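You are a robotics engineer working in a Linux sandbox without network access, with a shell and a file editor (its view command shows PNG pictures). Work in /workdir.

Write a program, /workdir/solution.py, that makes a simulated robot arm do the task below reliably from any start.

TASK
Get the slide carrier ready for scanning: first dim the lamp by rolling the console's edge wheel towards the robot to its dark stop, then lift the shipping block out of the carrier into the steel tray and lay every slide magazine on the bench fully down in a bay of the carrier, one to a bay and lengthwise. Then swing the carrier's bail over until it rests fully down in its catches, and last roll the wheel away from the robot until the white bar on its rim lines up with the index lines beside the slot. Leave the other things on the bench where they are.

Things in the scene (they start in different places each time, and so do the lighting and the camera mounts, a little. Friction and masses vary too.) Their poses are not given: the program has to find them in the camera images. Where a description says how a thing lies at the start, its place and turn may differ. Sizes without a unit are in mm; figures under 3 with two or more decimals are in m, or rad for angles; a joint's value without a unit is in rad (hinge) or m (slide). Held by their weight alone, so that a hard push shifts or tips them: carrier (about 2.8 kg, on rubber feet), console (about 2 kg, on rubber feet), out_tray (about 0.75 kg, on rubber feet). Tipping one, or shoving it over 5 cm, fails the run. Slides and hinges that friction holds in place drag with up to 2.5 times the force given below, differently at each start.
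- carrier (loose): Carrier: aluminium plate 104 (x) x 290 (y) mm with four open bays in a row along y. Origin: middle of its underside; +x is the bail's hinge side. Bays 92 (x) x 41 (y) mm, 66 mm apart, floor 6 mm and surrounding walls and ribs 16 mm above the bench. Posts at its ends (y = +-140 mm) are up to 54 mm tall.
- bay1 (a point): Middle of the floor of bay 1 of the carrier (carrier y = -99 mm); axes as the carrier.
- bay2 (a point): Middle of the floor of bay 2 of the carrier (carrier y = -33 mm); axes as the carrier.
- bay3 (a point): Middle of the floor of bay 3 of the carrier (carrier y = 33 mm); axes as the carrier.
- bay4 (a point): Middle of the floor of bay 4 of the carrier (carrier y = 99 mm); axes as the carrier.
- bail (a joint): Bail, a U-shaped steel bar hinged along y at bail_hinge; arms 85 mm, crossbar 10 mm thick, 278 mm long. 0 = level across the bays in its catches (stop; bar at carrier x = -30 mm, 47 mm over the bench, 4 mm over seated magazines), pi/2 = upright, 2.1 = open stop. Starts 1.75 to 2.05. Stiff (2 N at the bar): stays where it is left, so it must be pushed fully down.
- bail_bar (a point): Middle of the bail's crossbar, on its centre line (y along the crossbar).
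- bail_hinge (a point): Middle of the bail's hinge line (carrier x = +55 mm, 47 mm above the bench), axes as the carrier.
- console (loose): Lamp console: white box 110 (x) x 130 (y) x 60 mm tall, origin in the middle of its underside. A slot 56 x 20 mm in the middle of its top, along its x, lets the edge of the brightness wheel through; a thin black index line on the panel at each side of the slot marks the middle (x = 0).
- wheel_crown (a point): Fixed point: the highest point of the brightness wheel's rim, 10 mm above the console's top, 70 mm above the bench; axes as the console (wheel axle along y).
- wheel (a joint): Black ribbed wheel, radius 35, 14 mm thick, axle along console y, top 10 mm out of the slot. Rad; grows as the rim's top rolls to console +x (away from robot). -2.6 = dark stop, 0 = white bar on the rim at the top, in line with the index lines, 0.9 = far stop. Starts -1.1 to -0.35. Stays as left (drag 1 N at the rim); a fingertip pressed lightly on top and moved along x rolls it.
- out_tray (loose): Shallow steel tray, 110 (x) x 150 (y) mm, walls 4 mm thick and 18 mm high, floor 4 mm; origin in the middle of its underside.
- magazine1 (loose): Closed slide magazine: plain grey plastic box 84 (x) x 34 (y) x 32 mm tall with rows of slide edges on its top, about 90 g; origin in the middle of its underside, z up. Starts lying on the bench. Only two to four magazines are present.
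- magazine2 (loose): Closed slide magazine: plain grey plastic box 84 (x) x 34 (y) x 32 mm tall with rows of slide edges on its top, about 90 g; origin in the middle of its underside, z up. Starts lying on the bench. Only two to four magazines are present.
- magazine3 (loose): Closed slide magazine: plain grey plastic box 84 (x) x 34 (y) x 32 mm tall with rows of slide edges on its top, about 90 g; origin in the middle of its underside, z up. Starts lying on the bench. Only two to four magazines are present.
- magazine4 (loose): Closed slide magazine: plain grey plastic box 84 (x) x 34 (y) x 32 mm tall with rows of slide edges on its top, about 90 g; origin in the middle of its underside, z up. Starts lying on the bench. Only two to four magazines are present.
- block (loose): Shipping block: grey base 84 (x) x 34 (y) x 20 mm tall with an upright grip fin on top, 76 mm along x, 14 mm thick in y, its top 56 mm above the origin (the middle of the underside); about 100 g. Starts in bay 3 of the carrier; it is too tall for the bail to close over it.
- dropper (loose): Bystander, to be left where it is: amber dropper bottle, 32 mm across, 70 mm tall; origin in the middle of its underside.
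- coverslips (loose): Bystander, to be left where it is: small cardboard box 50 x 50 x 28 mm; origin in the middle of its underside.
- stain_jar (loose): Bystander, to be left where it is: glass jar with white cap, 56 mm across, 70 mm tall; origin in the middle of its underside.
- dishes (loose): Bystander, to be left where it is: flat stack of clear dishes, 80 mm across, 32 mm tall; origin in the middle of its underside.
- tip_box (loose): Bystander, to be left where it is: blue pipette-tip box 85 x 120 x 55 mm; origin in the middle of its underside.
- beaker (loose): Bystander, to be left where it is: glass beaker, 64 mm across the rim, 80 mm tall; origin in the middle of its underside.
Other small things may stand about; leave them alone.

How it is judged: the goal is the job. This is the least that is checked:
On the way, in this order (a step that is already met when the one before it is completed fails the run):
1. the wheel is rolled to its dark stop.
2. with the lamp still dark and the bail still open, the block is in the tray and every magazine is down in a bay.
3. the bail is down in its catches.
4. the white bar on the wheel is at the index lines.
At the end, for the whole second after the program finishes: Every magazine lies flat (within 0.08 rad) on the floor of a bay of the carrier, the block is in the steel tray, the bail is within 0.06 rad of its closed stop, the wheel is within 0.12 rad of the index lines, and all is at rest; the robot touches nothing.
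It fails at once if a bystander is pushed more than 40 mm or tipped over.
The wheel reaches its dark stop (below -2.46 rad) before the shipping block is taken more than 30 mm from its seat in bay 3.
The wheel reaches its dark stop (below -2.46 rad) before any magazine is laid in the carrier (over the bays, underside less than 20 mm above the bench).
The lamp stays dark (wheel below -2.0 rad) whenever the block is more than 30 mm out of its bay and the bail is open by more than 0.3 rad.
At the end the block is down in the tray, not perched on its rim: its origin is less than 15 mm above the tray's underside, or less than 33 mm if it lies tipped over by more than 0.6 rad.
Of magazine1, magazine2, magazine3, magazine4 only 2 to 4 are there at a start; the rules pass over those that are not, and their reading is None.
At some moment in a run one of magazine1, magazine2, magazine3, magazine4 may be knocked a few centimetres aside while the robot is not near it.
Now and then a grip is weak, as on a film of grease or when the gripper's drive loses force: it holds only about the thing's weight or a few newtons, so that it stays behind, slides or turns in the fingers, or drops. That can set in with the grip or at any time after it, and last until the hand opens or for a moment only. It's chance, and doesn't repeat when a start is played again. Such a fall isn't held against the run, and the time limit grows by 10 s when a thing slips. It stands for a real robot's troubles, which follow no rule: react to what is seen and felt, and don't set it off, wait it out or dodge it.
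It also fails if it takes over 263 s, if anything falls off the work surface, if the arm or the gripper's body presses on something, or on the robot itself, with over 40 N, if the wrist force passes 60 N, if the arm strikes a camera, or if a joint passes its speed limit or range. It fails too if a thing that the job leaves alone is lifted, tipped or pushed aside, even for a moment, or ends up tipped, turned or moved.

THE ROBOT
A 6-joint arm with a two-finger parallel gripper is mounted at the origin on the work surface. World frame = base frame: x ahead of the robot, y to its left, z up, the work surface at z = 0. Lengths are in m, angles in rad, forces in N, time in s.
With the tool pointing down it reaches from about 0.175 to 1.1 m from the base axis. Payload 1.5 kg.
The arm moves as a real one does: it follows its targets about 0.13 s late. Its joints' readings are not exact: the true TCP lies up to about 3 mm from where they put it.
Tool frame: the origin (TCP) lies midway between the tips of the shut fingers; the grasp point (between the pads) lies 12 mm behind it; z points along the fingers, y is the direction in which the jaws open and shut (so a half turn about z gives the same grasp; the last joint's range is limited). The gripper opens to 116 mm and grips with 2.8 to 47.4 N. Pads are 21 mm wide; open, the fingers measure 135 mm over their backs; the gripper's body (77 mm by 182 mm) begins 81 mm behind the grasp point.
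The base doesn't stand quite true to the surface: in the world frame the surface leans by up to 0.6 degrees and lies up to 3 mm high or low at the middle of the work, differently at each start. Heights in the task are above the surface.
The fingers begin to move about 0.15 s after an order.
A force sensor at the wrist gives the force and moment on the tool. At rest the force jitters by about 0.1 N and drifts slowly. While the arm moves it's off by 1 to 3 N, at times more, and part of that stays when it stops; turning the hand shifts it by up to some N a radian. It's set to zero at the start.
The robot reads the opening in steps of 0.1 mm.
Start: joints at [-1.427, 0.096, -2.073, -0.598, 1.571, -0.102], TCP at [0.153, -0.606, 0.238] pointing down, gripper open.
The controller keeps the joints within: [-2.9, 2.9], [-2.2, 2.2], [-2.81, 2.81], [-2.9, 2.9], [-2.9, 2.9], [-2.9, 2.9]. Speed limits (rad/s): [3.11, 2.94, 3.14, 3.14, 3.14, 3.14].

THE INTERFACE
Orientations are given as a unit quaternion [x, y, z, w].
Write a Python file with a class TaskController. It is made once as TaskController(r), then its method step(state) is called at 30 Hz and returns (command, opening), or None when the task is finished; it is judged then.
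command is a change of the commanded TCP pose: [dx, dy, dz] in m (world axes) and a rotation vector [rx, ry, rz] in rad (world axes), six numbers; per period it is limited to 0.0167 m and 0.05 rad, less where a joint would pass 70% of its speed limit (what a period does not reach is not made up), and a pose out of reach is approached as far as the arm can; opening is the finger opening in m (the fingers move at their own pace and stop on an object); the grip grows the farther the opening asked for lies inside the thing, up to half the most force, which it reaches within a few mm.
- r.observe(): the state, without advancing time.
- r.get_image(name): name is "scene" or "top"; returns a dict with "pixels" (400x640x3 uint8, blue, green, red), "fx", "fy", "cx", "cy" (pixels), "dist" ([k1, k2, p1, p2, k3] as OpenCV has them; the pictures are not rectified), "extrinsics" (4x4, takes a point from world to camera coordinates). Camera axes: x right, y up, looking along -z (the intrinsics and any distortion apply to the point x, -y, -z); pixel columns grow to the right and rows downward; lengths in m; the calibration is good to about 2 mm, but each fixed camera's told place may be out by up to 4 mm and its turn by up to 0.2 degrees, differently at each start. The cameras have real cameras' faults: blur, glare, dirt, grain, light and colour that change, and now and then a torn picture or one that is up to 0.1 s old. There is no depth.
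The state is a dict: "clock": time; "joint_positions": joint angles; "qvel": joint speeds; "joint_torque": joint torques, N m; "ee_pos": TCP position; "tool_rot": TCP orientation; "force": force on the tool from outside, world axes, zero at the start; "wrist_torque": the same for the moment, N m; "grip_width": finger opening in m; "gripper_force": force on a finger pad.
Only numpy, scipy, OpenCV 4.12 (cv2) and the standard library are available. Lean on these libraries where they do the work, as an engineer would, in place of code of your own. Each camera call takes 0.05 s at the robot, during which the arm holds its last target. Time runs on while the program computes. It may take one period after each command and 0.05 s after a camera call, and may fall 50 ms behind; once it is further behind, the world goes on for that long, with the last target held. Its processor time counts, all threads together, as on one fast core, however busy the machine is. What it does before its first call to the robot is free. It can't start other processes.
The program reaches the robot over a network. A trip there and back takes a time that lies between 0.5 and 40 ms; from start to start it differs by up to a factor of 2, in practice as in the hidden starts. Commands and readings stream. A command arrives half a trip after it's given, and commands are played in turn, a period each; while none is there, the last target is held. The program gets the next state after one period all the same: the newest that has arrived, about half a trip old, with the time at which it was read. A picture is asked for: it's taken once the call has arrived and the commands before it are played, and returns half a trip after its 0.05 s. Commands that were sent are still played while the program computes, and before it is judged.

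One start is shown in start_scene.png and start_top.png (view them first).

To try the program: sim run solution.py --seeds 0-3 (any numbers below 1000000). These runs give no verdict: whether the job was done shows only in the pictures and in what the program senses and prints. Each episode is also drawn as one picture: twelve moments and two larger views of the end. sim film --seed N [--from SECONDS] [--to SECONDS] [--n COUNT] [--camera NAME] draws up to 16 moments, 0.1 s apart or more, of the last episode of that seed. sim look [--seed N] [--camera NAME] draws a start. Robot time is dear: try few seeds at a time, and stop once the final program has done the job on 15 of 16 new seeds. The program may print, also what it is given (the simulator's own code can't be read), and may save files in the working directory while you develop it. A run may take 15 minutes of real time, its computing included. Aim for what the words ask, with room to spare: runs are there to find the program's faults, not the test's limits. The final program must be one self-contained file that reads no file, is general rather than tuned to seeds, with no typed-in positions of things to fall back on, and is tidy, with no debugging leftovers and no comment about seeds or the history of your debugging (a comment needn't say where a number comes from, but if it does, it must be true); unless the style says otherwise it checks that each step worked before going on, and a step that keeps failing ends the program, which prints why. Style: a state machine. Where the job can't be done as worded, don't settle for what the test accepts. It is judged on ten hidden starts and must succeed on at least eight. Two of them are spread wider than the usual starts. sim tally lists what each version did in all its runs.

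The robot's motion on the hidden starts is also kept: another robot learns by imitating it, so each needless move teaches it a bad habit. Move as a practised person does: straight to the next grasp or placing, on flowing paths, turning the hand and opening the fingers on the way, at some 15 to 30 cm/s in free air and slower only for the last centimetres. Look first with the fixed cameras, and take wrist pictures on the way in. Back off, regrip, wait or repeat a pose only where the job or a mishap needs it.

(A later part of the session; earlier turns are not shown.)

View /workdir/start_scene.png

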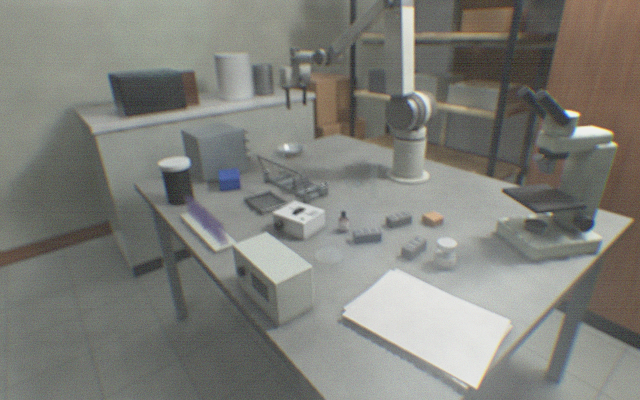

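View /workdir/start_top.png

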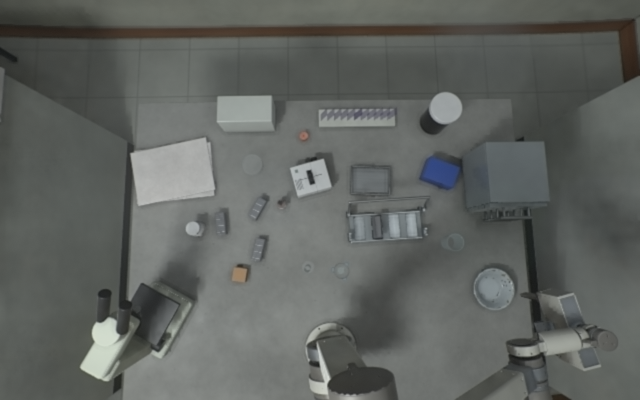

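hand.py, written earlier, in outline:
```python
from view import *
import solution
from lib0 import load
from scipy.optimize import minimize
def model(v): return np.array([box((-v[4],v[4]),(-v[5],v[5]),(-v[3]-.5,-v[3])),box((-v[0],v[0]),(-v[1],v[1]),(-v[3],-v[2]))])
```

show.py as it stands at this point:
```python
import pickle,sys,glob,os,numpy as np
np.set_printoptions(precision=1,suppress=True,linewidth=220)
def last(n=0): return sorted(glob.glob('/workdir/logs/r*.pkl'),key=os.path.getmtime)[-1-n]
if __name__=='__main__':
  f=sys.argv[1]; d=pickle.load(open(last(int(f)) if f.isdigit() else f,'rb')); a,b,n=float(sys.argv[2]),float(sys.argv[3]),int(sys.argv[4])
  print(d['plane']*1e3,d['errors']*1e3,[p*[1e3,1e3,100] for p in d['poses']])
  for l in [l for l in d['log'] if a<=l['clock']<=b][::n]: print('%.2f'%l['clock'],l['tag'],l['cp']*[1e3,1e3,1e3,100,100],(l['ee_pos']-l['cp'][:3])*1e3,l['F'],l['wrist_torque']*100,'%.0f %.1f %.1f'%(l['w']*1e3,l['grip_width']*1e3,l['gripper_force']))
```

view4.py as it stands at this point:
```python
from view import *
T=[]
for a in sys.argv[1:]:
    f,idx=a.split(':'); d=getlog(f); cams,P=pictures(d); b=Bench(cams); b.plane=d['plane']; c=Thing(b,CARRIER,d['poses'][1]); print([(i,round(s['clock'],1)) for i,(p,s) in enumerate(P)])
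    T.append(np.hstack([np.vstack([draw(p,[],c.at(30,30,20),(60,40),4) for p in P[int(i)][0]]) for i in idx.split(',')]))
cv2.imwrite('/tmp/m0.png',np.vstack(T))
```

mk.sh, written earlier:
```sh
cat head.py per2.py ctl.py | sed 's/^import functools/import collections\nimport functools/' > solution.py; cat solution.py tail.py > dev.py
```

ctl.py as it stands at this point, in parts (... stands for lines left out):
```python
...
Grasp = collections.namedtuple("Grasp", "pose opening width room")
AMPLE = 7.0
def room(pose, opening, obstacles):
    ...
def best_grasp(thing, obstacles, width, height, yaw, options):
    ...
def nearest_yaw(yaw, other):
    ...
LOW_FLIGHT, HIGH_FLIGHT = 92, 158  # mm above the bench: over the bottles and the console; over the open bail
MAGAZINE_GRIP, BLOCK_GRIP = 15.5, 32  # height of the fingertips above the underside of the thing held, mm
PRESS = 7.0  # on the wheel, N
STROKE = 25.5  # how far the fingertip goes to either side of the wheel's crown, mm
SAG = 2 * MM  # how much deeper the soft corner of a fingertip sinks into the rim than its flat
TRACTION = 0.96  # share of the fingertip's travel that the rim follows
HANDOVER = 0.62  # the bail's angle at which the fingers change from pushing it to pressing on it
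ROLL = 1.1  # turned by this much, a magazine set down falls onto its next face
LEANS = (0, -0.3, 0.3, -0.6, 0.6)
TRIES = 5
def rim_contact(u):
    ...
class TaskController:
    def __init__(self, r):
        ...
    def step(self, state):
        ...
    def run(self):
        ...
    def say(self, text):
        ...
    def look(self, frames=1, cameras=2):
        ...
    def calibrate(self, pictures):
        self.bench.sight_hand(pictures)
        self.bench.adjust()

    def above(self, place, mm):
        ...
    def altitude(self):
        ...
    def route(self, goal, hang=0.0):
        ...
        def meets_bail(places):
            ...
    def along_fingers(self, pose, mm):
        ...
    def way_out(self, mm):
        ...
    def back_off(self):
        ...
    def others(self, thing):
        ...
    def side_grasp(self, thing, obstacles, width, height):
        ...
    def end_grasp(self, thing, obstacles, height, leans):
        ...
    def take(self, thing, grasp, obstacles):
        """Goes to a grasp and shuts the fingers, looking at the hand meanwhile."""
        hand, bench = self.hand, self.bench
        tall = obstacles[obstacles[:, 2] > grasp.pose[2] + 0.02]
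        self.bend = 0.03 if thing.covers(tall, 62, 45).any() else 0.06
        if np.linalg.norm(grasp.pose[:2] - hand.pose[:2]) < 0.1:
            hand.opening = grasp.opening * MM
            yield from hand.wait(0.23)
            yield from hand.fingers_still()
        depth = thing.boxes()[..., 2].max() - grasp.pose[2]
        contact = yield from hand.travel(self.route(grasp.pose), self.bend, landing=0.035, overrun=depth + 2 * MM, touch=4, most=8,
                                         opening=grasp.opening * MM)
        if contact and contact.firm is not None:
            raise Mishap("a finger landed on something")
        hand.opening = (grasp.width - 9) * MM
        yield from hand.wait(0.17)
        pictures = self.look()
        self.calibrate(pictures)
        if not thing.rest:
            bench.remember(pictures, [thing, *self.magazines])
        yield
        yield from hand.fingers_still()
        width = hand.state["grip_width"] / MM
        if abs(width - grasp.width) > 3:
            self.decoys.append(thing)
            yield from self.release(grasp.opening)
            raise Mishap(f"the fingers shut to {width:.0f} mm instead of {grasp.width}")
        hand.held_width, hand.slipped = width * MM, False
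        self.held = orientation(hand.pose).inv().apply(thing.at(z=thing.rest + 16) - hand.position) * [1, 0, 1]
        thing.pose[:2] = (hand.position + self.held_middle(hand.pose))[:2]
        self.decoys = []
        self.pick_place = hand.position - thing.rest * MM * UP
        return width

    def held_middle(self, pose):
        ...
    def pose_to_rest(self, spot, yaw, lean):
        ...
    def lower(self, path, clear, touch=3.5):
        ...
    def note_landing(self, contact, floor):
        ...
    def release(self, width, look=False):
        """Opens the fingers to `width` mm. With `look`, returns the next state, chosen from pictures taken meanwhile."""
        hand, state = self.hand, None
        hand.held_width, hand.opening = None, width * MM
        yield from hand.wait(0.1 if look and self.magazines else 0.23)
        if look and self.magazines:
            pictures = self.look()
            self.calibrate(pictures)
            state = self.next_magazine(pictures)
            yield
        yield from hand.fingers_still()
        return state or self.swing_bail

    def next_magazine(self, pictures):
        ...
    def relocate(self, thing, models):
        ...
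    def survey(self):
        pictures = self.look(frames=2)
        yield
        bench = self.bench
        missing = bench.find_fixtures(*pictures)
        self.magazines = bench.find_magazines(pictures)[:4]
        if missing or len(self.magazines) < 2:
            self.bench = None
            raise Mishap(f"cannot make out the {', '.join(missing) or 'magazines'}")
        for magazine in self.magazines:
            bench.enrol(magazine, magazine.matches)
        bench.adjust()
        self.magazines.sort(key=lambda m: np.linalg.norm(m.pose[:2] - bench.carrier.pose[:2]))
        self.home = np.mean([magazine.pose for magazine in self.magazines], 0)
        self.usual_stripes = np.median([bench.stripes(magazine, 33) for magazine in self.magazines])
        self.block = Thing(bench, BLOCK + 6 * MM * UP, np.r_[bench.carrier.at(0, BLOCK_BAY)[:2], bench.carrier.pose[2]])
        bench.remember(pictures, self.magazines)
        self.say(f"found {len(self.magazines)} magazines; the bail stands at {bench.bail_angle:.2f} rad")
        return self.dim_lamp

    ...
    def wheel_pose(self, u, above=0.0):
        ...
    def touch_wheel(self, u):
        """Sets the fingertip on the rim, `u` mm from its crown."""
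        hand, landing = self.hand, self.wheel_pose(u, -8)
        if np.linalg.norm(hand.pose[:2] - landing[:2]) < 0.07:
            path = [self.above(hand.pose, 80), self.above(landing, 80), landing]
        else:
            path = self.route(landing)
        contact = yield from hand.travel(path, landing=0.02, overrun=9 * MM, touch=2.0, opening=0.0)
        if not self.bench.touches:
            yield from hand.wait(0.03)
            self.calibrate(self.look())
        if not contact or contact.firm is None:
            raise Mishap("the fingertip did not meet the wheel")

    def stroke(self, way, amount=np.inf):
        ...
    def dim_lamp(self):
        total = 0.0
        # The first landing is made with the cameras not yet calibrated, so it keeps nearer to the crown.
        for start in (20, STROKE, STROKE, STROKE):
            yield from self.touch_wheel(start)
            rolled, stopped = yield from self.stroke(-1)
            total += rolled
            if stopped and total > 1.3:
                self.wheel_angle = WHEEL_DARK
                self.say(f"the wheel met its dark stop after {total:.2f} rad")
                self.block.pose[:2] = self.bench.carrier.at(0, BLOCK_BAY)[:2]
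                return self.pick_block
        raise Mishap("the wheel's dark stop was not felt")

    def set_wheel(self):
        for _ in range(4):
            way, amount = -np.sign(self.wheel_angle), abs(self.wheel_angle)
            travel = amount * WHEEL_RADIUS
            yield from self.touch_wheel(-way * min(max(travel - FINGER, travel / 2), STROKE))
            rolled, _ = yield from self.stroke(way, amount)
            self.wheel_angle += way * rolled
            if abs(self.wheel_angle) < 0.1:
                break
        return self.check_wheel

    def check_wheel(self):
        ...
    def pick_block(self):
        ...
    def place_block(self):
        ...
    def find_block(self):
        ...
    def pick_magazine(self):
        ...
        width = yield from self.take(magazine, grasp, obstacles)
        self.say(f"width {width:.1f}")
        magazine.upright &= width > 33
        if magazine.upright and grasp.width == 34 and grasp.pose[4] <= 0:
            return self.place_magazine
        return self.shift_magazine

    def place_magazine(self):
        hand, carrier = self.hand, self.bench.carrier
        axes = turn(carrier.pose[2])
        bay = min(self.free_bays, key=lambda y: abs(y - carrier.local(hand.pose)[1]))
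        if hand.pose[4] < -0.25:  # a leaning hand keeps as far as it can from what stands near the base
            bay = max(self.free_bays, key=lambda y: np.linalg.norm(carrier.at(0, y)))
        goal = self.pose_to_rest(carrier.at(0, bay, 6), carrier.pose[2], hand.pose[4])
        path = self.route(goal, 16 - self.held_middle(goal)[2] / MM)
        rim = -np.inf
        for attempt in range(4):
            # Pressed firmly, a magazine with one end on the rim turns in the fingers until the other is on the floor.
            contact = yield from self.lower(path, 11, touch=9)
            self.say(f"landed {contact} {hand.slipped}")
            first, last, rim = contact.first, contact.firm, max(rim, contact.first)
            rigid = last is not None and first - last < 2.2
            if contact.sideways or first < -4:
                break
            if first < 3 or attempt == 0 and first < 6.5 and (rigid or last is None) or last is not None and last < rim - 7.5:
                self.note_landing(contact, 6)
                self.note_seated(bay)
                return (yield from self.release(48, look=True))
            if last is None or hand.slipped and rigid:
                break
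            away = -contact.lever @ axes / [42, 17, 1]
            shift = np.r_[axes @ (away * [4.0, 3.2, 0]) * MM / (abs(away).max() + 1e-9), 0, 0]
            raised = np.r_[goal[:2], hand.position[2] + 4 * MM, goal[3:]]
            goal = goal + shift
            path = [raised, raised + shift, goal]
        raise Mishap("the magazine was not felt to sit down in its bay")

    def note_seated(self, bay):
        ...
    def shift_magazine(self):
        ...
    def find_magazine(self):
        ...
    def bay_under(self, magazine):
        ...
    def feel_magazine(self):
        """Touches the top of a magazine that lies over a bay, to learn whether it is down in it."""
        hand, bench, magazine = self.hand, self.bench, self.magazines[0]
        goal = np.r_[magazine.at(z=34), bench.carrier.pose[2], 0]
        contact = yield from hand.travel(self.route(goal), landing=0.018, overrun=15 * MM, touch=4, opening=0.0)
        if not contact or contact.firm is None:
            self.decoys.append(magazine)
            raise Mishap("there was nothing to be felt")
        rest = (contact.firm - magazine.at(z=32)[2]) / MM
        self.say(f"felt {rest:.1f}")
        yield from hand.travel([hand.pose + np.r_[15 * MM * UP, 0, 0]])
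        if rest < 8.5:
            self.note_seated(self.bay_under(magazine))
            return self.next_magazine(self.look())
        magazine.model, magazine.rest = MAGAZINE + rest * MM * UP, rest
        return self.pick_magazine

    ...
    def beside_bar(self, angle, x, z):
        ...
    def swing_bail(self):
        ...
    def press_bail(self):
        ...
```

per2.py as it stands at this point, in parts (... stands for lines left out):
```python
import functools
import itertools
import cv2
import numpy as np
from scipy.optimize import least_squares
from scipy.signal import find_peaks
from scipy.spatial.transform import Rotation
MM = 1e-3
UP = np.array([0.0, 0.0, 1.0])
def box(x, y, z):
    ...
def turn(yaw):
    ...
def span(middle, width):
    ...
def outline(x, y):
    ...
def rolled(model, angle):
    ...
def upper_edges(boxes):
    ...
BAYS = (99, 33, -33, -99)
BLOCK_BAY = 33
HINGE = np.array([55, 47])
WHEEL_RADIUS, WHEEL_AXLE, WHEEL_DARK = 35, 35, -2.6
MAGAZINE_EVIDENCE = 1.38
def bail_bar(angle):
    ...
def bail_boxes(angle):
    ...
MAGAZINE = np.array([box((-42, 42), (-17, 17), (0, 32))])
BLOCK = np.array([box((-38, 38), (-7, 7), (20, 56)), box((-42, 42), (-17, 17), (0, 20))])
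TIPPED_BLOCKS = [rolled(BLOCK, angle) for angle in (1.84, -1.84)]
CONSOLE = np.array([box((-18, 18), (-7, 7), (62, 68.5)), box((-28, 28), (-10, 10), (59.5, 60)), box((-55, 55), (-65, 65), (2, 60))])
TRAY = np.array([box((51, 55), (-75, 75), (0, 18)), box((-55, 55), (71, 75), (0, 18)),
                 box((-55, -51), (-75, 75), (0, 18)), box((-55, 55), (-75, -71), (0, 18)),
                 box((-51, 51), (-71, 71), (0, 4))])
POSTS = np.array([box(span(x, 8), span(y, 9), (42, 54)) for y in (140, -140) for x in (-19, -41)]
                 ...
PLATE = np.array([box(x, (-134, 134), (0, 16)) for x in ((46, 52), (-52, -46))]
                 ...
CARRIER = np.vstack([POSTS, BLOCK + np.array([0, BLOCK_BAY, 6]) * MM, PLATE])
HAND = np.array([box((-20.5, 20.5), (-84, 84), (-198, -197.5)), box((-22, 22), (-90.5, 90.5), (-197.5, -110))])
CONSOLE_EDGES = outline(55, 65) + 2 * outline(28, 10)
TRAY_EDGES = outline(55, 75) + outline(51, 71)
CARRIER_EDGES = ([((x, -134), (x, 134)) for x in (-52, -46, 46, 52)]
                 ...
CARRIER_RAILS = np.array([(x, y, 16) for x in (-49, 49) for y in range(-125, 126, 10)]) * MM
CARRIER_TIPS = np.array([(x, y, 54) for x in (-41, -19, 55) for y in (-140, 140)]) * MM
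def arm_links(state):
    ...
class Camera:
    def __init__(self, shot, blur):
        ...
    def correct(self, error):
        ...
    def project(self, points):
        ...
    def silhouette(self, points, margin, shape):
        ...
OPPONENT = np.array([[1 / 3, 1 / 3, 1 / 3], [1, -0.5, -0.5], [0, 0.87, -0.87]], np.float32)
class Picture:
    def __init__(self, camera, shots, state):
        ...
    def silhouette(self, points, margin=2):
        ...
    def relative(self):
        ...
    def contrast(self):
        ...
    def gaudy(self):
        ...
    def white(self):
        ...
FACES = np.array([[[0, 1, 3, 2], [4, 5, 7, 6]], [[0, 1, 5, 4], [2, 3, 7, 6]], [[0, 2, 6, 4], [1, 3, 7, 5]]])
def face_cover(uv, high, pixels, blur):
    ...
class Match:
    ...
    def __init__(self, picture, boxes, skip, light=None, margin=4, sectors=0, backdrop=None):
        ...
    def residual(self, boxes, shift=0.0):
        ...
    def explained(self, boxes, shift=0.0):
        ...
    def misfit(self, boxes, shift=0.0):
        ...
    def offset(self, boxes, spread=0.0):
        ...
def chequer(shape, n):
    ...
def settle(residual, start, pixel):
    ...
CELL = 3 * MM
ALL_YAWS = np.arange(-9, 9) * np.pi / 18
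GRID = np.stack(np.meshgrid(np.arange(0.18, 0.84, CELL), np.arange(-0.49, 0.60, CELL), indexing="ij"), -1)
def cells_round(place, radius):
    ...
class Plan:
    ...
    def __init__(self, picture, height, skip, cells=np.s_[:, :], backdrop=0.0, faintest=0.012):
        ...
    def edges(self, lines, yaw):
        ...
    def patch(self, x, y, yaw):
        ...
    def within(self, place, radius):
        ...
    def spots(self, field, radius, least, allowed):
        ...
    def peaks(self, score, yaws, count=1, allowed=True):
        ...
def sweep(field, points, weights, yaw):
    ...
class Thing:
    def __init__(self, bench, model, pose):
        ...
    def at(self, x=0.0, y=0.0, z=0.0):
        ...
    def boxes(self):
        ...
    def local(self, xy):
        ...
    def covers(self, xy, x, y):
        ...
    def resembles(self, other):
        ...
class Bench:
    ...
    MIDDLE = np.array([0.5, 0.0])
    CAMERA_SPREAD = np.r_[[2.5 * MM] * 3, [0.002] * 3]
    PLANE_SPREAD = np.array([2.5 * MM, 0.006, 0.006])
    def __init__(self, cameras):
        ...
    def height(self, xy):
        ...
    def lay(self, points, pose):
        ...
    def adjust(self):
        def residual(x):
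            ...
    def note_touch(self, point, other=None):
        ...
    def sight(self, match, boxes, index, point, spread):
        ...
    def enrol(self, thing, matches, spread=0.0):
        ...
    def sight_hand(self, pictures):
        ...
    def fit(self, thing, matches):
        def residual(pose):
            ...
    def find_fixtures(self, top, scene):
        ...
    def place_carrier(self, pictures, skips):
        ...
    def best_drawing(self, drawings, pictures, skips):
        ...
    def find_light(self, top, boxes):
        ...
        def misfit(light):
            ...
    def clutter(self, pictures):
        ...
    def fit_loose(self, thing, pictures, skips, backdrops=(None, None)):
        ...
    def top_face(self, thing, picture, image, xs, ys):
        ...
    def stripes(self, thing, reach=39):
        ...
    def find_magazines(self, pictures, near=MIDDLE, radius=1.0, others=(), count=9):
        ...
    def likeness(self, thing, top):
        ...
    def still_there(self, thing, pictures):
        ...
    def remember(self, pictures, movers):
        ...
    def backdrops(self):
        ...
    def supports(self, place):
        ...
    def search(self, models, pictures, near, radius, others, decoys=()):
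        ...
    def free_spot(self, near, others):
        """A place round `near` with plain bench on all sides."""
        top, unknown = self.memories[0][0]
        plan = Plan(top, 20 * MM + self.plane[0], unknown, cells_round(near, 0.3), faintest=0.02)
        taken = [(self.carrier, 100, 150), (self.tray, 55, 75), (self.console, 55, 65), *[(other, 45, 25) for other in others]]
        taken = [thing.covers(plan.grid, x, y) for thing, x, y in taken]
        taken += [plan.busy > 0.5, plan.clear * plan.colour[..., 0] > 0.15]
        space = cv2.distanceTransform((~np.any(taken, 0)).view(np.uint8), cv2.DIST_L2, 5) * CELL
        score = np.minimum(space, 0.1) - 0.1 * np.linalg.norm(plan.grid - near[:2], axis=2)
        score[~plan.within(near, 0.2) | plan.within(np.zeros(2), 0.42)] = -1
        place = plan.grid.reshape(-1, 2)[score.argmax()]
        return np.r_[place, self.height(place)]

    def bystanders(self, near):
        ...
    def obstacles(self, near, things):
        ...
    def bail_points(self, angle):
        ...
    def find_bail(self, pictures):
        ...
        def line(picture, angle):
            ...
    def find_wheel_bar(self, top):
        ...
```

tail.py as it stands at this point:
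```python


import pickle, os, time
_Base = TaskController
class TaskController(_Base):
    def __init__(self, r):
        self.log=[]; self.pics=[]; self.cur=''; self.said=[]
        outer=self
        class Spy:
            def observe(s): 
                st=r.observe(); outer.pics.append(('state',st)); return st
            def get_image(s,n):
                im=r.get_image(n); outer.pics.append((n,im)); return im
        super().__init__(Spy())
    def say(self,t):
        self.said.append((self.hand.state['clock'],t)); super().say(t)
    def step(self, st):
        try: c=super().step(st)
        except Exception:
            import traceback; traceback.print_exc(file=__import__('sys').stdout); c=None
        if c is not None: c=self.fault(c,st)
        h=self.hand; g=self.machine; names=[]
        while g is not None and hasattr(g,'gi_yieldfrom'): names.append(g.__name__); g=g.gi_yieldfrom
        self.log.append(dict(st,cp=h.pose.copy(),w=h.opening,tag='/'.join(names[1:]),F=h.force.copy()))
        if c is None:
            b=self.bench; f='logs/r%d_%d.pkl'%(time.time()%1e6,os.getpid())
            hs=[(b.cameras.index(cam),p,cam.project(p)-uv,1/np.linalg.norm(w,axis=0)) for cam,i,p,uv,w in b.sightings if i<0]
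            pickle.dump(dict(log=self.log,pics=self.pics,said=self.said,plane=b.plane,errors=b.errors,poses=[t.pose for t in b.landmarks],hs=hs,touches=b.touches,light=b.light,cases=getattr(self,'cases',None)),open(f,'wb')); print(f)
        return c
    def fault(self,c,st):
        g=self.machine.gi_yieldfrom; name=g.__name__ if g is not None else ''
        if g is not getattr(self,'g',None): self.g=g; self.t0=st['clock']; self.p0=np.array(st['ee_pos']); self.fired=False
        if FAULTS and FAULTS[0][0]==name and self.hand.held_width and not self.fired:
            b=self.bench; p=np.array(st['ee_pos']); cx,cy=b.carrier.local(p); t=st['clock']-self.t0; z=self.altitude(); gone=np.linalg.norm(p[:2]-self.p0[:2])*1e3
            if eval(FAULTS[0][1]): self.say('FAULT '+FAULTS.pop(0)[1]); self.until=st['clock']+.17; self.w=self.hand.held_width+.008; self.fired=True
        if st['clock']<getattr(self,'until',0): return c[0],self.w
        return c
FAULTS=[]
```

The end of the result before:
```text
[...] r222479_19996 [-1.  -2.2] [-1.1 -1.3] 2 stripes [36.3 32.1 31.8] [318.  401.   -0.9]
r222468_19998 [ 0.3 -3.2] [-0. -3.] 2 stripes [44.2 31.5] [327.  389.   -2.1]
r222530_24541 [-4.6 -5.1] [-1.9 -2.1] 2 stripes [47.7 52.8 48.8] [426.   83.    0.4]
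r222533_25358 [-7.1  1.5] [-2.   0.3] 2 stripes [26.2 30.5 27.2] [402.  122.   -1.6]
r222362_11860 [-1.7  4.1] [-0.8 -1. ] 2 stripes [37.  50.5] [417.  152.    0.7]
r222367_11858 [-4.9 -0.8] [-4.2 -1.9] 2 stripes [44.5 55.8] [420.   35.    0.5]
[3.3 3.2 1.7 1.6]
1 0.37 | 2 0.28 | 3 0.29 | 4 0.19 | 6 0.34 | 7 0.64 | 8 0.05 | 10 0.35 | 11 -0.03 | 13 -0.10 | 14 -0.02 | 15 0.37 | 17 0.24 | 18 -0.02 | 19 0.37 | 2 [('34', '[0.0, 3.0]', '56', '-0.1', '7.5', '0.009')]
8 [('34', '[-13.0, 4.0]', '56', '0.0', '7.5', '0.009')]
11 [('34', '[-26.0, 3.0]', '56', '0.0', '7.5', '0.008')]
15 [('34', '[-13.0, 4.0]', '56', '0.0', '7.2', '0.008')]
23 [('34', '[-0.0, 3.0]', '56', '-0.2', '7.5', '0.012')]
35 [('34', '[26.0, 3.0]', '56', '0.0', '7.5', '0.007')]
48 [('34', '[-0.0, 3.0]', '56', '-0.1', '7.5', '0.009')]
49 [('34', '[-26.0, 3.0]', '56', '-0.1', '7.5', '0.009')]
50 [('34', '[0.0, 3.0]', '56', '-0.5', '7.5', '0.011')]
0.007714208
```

```bash
cd /workdir && python3 - <<'E'
def rep(a,b):
    global s
    assert a in s,a
    s=s.replace(a,b,1)
s=open('ctl.py').read()
rep('''        if not self.bench.touches:
            yield from hand.wait(0.03)
            self.calibrate(self.look())
        if not contact or contact.firm is None:
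''','''        if not contact or contact.firm is None:
            self.calibrate(self.look())
''')
rep('''        # The first landing is made with the cameras not yet calibrated, so it keeps nearer to the crown.
        for start in (20, STROKE, STROKE, STROKE):
            yield from self.touch_wheel(start)
''','''        for _ in range(4):
            yield from self.touch_wheel(STROKE - 1.5)
''')
rep('''                self.block.pose[:2] = self.bench.carrier.at(0, BLOCK_BAY)[:2]
''','')
rep('''        bench.adjust()
        self.magazines.sort''','''        self.calibrate(pictures)
        self.magazines.sort''')
open('ctl.py','w').write(s)
s=open('per2.py').read()
rep("np.minimum(space, 0.1) - 0.1 *","np.minimum(space, 0.09) - 0.2 *")
rep("np.zeros(2), 0.42)","np.zeros(2), 0.48)")
open('per2.py','w').write(s)
s=open('tail.py').read()
rep("self.until=st['clock']+.17; self.w=self.hand.held_width+.008","self.until=st['clock']+.2; self.w=self.hand.held_width+.002")
rep("            if eval(FAULTS[0][1]):","""            if FAULTS[0][1].startswith('off'):
                pass
            elif eval(FAULTS[0][1]):""")
rep("    def fault(","""    def place_magazine(self):
        if FAULTS and FAULTS[0][1].startswith('off'):
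            o=FAULTS.pop(0)[1]; self.say('FAULT '+o); self.held=self.held+np.r_[eval(o[3:]),0]*MM; self.fired=True
        return (yield from super().place_magazine())
    def fault(""")
rep("self.fired=False","self.fired=False")
open('tail.py','w').write(s)
E
sh mk.sh
cp dev.py fa.py; echo "FAULTS=[('place_block','t>=0.0'),('place_magazine','t>=0.0'),('place_magazine','off(6,0)'),('place_magazine','cy<115 and z<70')]" >> fa.py
cp dev.py fb.py; echo "FAULTS=[('place_block','gone>15'),('place_magazine','gone>40'),('place_magazine','off(-2,6)'),('place_magazine','cy<170')]" >> fb.py
(sim run fa.py --seeds 111; sim run fb.py --seeds 105 ) | sed 's/np.float64//g'
```

```text
seed 111: ran (39.48 s, 4.55 s of it while the program computed)
  peaks (forces smoothed over 0.04 s; joint_speed as a share of its limit): {'wrist_N': 57.41, 'joint_speed': 0.23}
  printed:
       0.2 s  found 2 magazines; the bail stands at 1.91 rad
       9.4 s  the wheel met its dark stop after 1.91 rad
      12.7 s  FAULT t>=0.0
      13.3 s  place_block: it slipped out of the fingers
      14.9 s  block found [ 0.5299814  -0.11931601  0.0880455 ] 11.0
      17.9 s  pick_block: a finger landed on something
      19.9 s  block found [ 0.52970167 -0.12027078  0.07022604] 11.0
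      23.0 s  pick_block: a finger landed on something
      24.9 s  block found [ 0.5302562  -0.12134691  0.07459102] 11.0
      27.9 s  pick_block: a finger landed on something
      29.9 s  block found [ 0.53053181 -0.12200818  0.08674906] 11.0
      32.9 s  pick_block: a finger landed on something
      34.9 s  block found [ 0.52783703 -0.12427384  0.09032472] 6.0
      37.8 s  pick_block: a finger landed on something
      38.2 s  giving up: pick_block failed 5 times
    logs/r222939_1333.pkl
seed 111 drawn, picture: /workdir/pics/film_77_111.png
1 run
seed 105: ran (36.03 s, 2.54 s of it while the program computed)
  peaks (forces smoothed over 0.04 s; joint_speed as a share of its limit): {'wrist_N': 17.25, 'joint_speed': 0.46}
  printed:
       0.2 s  found 4 magazines; the bail stands at 1.97 rad
       9.1 s  the wheel met its dark stop after 1.76 rad
       9.3 s  pick_block: the hand ran into something
      14.6 s  block found [ 0.51377289  0.19566096 -0.35308362] 0.0
      17.7 s  pick_block: a finger landed on something
      20.1 s  block found [ 0.51500379  0.19518225 -0.35797864] 0.0
      23.3 s  pick_block: a finger landed on something
      25.6 s  block found [ 0.51527863  0.19525172 -0.3547647 ] 0.0
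      28.8 s  pick_block: a finger landed on something
      31.2 s  block found [ 0.5151014   0.19503138 -0.36703155] 0.0
      34.4 s  pick_block: a finger landed on something
      34.7 s  giving up: pick_block failed 5 times
    logs/r222990_3444.pkl
seed 105 drawn, picture: /workdir/pics/film_78_105.png
1 run
```

```bash
cd /workdir && export OMP_NUM_THREADS=1 OPENBLAS_NUM_THREADS=1; python3 show.py logs/r222990_3444.pkl 8.7 9.6 1; python3 show.py logs/r222939_1333.pkl 12.6 13.4 2;  python3 show.py logs/r222939_1333.pkl 17.3 18.3 1; python3 - <<'E'
import pickle,numpy as np
d=pickle.load(open('/workdir/logs/r222939_1333.pkl','rb'))
print([(round(l['clock'],2),l['force'].round().tolist()) for l in d['log'] if np.linalg.norm(l['force'])>35])
E
python3 view4.py logs/r222939_1333.pkl:0,2,3,6
```

View /tmp/m0.png

```text
[ 1.4 -5.4  2.9] [[-1.6 -3.1  2.2  2.9 -1.7 -1.1]
 [ 1.   0.3 -2.7 -1.9  2.6  0.5]] [array([647.6,  80.1,  13.6]), array([ 410.2, -266.4,   -0.3]), array([ 645.7, -158.4,   -1.2]), array([535.1, 208.1, -30.4]), array([382. , 272.4,  27.7]), array([482.2, 392. , -37.9]), array([447.1, -41.5, -23.4])]
8.70 dim_lamp/stroke [665.8  82.6  62.2  13.6   0. ] [ 6.3 -0.   3.5] [-0.5 -0.9  2.3] [-18.2   8.9  -0.7] 0 0.4 1.0
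8.73 dim_lamp/stroke [664.2  82.3  62.   13.6   0. ] [8.3 0.2 3.7] [-0.5 -0.5  1.1] [-4.4  5.3 -1. ] 0 0.4 0.5
8.77 dim_lamp/stroke [662.5  82.1  62.1  13.6   0. ] [10.3  0.5  4. ] [ 0.5 -0.2  1.1] [ 2.9 -9.6 -2.1] 0 0.4 0.3
8.80 dim_lamp/stroke [660.9  81.9  62.2  13.6   0. ] [11.8  0.7  3.7] [ 1.4 -0.   1.7] [  3.5 -27.5  -0.7] 0 0.4 0.8
8.83 dim_lamp/stroke [659.2  81.6  62.5  13.6   0. ] [12.8  1.   3. ] [4.4 0.2 4.1] [  2.1 -86.7  -1.5] 0 0.4 2.6
8.87 dim_lamp/stroke [657.6  81.4  62.9  13.6   0. ] [13.6  1.2  2.2] [6.2 0.2 6.8] [   2.4 -134.    -1.3] 0 0.4 4.4
8.90 dim_lamp/stroke [655.9  81.2  63.6  13.6   0. ] [14.2  1.3  1.6] [ 7.9 -0.3  9.8] [ -13.  -165.7    0.1] 0 0.4 6.2
8.93 dim_lamp/stroke [654.3  81.   64.   13.6   0. ] [14.7  1.5  1.5] [ 8.2 -1.3 10.9] [ -32.3 -170.1   -1.8] 0 0.4 6.6
8.97 dim_lamp/stroke [652.6  80.7  64.4  13.6   0. ] [15.   1.6  1.7] [ 8.1 -2.4 11.3] [ -59.7 -166.5    2.5] 0 0.4 6.7
9.00 dim_lamp/stroke [651.   80.5  64.7  13.6   0. ] [15.1  1.7  1.9] [ 7.4 -3.7 11.1] [ -89.1 -154.2    1.4] 0 0.4 6.5
9.03 dim_lamp/stroke [649.3  80.3  64.7  13.6   0. ] [15.3  2.1  2.6] [11.6  0.5  6.6] [   3.7 -243.3   -1.3] 0 0.4 5.0
9.07 dim_lamp/stroke [647.6  80.1  64.7  13.6   0. ] [15.3  2.5  3.1] [10.1  1.   7.6] [  27.9 -206.3   -3. ] 0 0.4 4.6
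9.10 dim_lamp/stroke [646.   79.8  64.8  13.6   0. ] [15.3  2.7  3.5] [10.   1.   7.8] [  28.2 -209.7   -2.6] 0 0.4 4.7
9.13 pick_block/take/travel [659.6  82.4  71.4  13.6   0. ] [ 0.   0.  -2.7] [9.3 0.9 7.8] [  20.3 -201.8   -1.1] 0 0.4 4.5
9.17 pick_block/take/travel [659.6  82.4  72.8  13.6   0. ] [-1.3 -0.1 -3.6] [ 9.8  0.4 13.8] [  15.1 -186.6   -2.9] 0 0.4 6.8
9.20 pick_block/take/travel [659.6  82.4  75.1  13.6   0. ] [-2.3 -0.1 -5.2] [ 3.  -0.1 17.6] [  3.8 -72.9   2.1] 0 0.4 9.0
9.23 pick_block/take/travel/ease_off/wait [659.6  82.4  74.4  13.6   0. ] [-2.7 -0.1 -4. ] [ 0.6  0.  12.4] [  3.8 -25.2  -2. ] 0 0.4 6.2
9.27 pick_block/take/travel/ease_off/wait [659.6  82.4  74.4  13.6   0. ] [-2.9 -0.1 -3.9] [2.1 0.1 9.6] [  3.8 -45.7  -0.5] 0 0.4 4.9
9.30 pick_block/take/travel/ease_off/wait [659.6  82.4  74.4  13.6   0. ] [-2.8 -0.1 -3.8] [0.5 0.  4. ] [  2.7 -13.3  -0.3] 0 0.4 1.9
9.33 find_block/relocate/travel [659.6  82.4  71.6  13.6   0. ] [-2.8 -0.1 -0.7] [0.4 0.  0.7] [ 0.6 -4.3 -0.4] 0 0.4 0.4
9.37 find_block/relocate/travel [659.6  82.4  72.9  13.6   0. ] [-2.7 -0.1 -2. ] [0.5 0.1 0.1] [ 3.1 -2.2 -2.1] 0 0.4 0.0
9.40 find_block/relocate/travel [659.6  82.4  75.3  13.6   0. ] [-2.7 -0.1 -4.3] [ 0.2  0.1 -0. ] [ 1.4 -0.6 -0.7] 0 0.4 0.0
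9.43 find_block/relocate/travel [659.6  82.4  78.5  13.6   0. ] [-2.5 -0.1 -7.4] [0.1 0.2 0.1] [ 2.1 -1.7  0.4] 0 0.4 0.0
9.47 find_block/relocate/travel [658.9  81.9  82.1  13.6   0. ] [ -1.7   0.4 -11. ] [0.1 0.2 0.1] [ 1.2 -3.2 -1.6] 0 0.4 0.0
9.50 find_block/relocate/travel [657.3  80.8  85.3  13.6   0. ] [ -0.4   1.5 -14.3] [ 0.1 -0.1 -0.4] [ 1.4 -4.2 -1.8] 0 0.4 0.0
9.53 find_block/relocate/travel [654.8  78.9  88.   13.6   0. ] [  1.7   3.4 -16.5] [ 0.3 -0.1 -0.7] [ 1.9 -1.8 -2.7] 0 0.4 0.0
9.57 find_block/relocate/travel [651.1  76.3  90.2  13.6   0. ] [  4.8   6.  -17.2] [-0.2  0.2 -0.9] [ 0.3 -3.3 -1.6] 0 0.4 0.0
9.60 find_block/relocate/travel [646.5  73.   91.7  13.6   0. ] [  9.2   9.3 -15.9] [-0.5 -0.  -1.4] [ 1.5 -0.7 -1. ] 0 0.4 0.0
[ 0.6  0.2 -5.6] [[ 0.8  2.7 -0.2 -2.3  0.1 -2. ]
 [ 0.5 -0.3 -0.6 -0.5 -0.2 -0.7]] [array([631. ,  74.3,  13. ]), array([ 519. , -171.2,    3.1]), array([ 689.4, -172.4,   12.3]), array([522.1, 283.1, -48.3]), array([396.3, 324.8,  49.8])]
12.62 pick_block/take/fingers_still [ 518.3 -139.    41.3    3.1    0. ] [ 0.3 -0.6  0.6] [-0.3 -0.2 -0.1] [-8.4  6.8 -1. ] 5 13.9 23.6
12.69 place_block/lower/travel [ 518.3 -139.    43.4    3.1    0. ] [ 0.3 -0.6 -1.4] [-0.3  0.1  0.3] [ 0.5  2.8 -0.9] 5 13.9 23.6
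12.76 place_block/lower/travel [ 518.3 -139.    49.     3.1    0. ] [ 0.3 -0.6 -7. ] [-0.2  0.1  0.2] [ 0.2  3.  -0.1] 5 13.9 23.6
12.82 place_block/lower/travel [ 518.3 -139.    58.1    3.1    0. ] [  0.5  -0.7 -15.5] [-0.1 -0.2 -0.3] [-0.4 -1.6 -0.5] 5 14.3 0.0
12.89 place_block/lower/travel [ 518.3 -139.    70.6    3.1    0. ] [ -0.   -0.4 -25. ] [-0.1 -0.6 -0.4] [-1.3 -2.8  1. ] 5 15.6 0.0
12.96 place_block/lower/travel [ 518.3 -139.    86.7    3.1    0. ] [ -0.9  -0.1 -34.1] [ 0.2  0.  -0.7] [ 1.8 -0.4 -1.1] 5 15.8 0.0
13.03 place_block/lower/travel [ 518.3 -139.   105.2    3.2    0. ] [ -1.3   0.1 -41.5] [-0.4 -0.1 -0.1] [ 0.3 -2.9 -1.3] 5 15.4 0.0
13.09 place_block/lower/travel/halt [ 518.3 -139.   122.3    3.5    0. ] [ -2.2   0.4 -44.6] [ 0.1  0.5 -0.4] [ 0.2 -0.5 -0.7] 5 9.7 0.0
13.16 place_block/lower/travel/halt [ 518.3 -139.   134.1    3.8    0. ] [ -2.2   0.4 -39.1] [-0.7  1.   0.7] [ 1.2 -1.7  0.4] 5 6.1 0.0
13.22 place_block/lower/travel/halt [ 518.5 -139.1  140.4    3.9    0. ] [ -1.3   0.  -26.9] [0.7 0.3 1. ] [ 0.6 -0.6  0.1] 5 5.3 0.0
13.29 find_block/relocate/travel [ 518.4 -138.3  141.7    4.     0. ] [  0.3  -1.3 -12.5] [ 0.4 -0.3  2.6] [-0.7 -2.3  0.9] 5 5.0 0.0
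13.36 find_block/relocate/travel [ 517.6 -134.8  142.     4.     0. ] [ 2.2 -5.3 -2.3] [-0.1  0.1  1.7] [ 0.6 -1.1  0.3] 5 5.0 0.0
[ 0.6  0.2 -5.6] [[ 0.8  2.7 -0.2 -2.3  0.1 -2. ]
 [ 0.5 -0.3 -0.6 -0.5 -0.2 -0.7]] [array([631. ,  74.3,  13. ]), array([ 519. , -171.2,    3.1]), array([ 689.4, -172.4,   12.3]), array([522.1, 283.1, -48.3]), array([396.3, 324.8,  49.8])]
17.32 pick_block/take/travel [ 529.2 -116.3   73.7    8.8    0. ] [-1.4  4.4  7.8] [ 0.2 -0.4 -0.6] [-0.2 -2.5 -0.2] 36 36.0 0.0
17.35 pick_block/take/travel [ 529.3 -116.9   72.4    8.8    0. ] [-1.2  3.7  7.5] [-0.  -0.   0.2] [-0.1 -2.9  0.3] 36 36.0 0.0
17.38 pick_block/take/travel [ 529.4 -117.3   71.2    8.8    0. ] [-1.   3.2  7.1] [-0.1 -0.3  0. ] [-0.5 -2.6 -0.8] 36 36.0 0.0
17.42 pick_block/take/travel [ 529.5 -117.7   70.1    8.8    0. ] [-0.9  2.7  6.8] [ 0.2 -0.2 -0.3] [-0.8 -2.  -1.5] 36 36.0 0.0
17.45 pick_block/take/travel [ 529.6 -118.    69.     8.8    0. ] [-0.8  2.2  6.5] [ 0.2  0.1 -0.3] [ 1.7 -1.7 -1.1] 36 36.0 0.0
17.48 pick_block/take/travel [ 529.7 -118.3   67.9    8.8    0. ] [-0.6  1.9  6.4] [ 0.2 -0.  -0.2] [-0.4 -2.4  0.3] 36 36.0 0.0
17.52 pick_block/take/travel [ 529.8 -118.5   66.7    8.8    0. ] [-0.5  1.6  6.3] [-0.2 -0.1 -0.1] [ 0.1 -1.1  0.2] 36 36.0 0.0
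17.55 pick_block/take/travel [ 529.8 -118.8   65.6    8.8    0. ] [-0.4  1.3  6.2] [ 0.1 -0.  -0. ] [-0.4 -0.8  0.5] 36 36.0 0.0
17.58 pick_block/take/travel [ 529.9 -118.9   64.4    8.8    0. ] [-0.4  1.   6.2] [-0.1 -0.2  0.1] [ 1.  -1.6  0.6] 36 36.0 0.0
17.62 pick_block/take/travel [ 529.9 -119.1   63.3    8.8    0. ] [-0.3  0.8  6.3] [-0.   0.2 -0. ] [ 0.5 -1.3 -1.2] 36 36.0 0.0
17.65 pick_block/take/travel [ 529.9 -119.2   62.1    8.8    0. ] [-0.2  0.6  6.3] [0.2 0.3 0.1] [-0.9 -1.2 -0.2] 36 36.0 0.0
17.68 pick_block/take/travel [ 530.  -119.3   61.     8.8    0. ] [-0.1  0.4  6.4] [0.2 0.1 0. ] [ 0.3 -2.1 -0.2] 36 36.0 0.0
17.72 pick_block/take/travel [ 530.  -119.3   59.8    8.8    0. ] [-0.1  0.1  6.4] [0.1 0.  0. ] [ 0.1 -1.2 -0.1] 36 36.0 0.0
17.75 pick_block/take/travel [ 530.  -119.3   58.6    8.8    0. ] [0.  0.  6.4] [0.  0.1 0.1] [ 2.6 -1.4 -1.1] 36 36.0 0.0
17.78 pick_block/take/travel/ease_off/wait [ 530.  -119.3   65.5    8.8    0. ] [ 0.2 -0.2 -1.5] [-5.5  2.6 15.3] [ 12.6  99.9 -10.9] 36 36.0 9.0
17.82 pick_block/take/travel/ease_off/wait [ 530.  -119.3   65.5    8.8    0. ] [ 1.4 -0.8 -1.6] [-5.6  2.  20.8] [ -8.9 115.9 -12. ] 36 36.0 10.6
17.85 pick_block/take/travel/ease_off/wait [ 530.  -119.3   65.5    8.8    0. ] [ 2.6 -1.3 -1.6] [-4.3  1.4 18.9] [-10.2  93.9  -9.2] 36 36.0 9.3
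17.88 back_off/travel [ 530.  -119.3   64.7    8.8    0. ] [ 2.9 -1.5 -0.7] [-6.   0.3 10.6] [-16.3 135.4 -11.9] 36 36.0 5.1
17.92 back_off/travel [ 530.  -119.3   65.9    8.8    0. ] [ 2.7 -1.4 -1.8] [-0.1 -0.7  4.7] [-24.8   3.6   0.7] 36 36.0 2.2
17.95 back_off/travel [ 530.  -119.3   67.9    8.8    0. ] [ 2.3 -1.3 -3.8] [ 0.1 -0.1  1.1] [-3.6 -8.5  1.8] 36 36.0 0.6
17.98 back_off/travel [ 530.  -119.3   70.8    8.8    0. ] [ 1.9 -1.1 -6.6] [ 0.1 -0.5  0.3] [ -5.  -12.3   2.4] 36 36.0 0.3
18.02 back_off/travel [ 530.  -119.3   74.4    8.8    0. ] [  1.5  -1.  -10.2] [ 0.  -0.1 -0.2] [-1.1 -4.5 -0.2] 36 36.0 0.1
18.05 back_off/travel [ 530.  -119.3   78.6    8.8    0. ] [  0.9  -0.8 -14.1] [ 0.2 -0.2 -0.6] [ 0.7 -2.2  0. ] 36 36.0 0.0
18.08 back_off/travel [ 530.  -119.3   82.2    8.8    0. ] [  0.3  -0.6 -16.8] [-0.1 -0.3 -0.7] [ 1.  -1.5 -0.8] 36 36.0 0.0
18.12 back_off/travel [ 530.  -119.3   85.     8.8    0. ] [ -0.2  -0.4 -17.9] [-0.1 -0.4 -0.8] [ 0.6 -1.7 -1. ] 36 36.0 0.0
18.15 back_off/travel [ 530.  -119.3   87.1    8.8    0. ] [ -0.7  -0.2 -17.2] [-0.3 -0.3 -0.7] [ 1.2 -2.4 -0.1] 36 36.0 0.0
18.18 back_off/travel [ 530.  -119.3   88.3    8.8    0. ] [ -0.9  -0.1 -14.9] [-0.   0.3 -0.6] [ 2.4 -1.3 -0.9] 36 36.0 0.0
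18.22 back_off/travel [ 530.  -119.3   89.     8.8    0. ] [ -0.9  -0.  -11.6] [-0.4  0.1 -0.4] [ 1.3 -2.  -0.2] 36 36.0 0.0
18.25 find_block/relocate/travel [ 530.  -119.3   89.7    8.8    0. ] [-0.7 -0.1 -8.4] [-0.4  0.1  0.1] [ 1.3 -2.2  0.3] 36 36.0 0.0
18.28 find_block/relocate/travel [ 529.9 -119.2   91.1    8.8    0. ] [-0.2 -0.4 -6. ] [-0.1  0.1  0.3] [ 1.4 -1.2 -0.1] 36 36.0 0.0
[(22.93, [-26.0, 6.0, 47.0]), (22.96, [-21.0, 5.0, 35.0]), (27.88, [-27.0, 7.0, 48.0]), (27.91, [-32.0, 7.0, 56.0]), (27.94, [-26.0, 6.0, 42.0]), (32.86, [-26.0, 6.0, 46.0]), (32.89, [-31.0, 6.0, 53.0]), (32.92, [-25.0, 6.0, 40.0]), (37.75, [-30.0, 6.0, 50.0]), (37.78, [-34.0, 7.0, 59.0]), (37.82, [-28.0, 6.0, 45.0])]
[(0, 0.2), (1, 12.5), (2, 15.1), (3, 20.1), (4, 25.1), (5, 30.1), (6, 35.1)]
```

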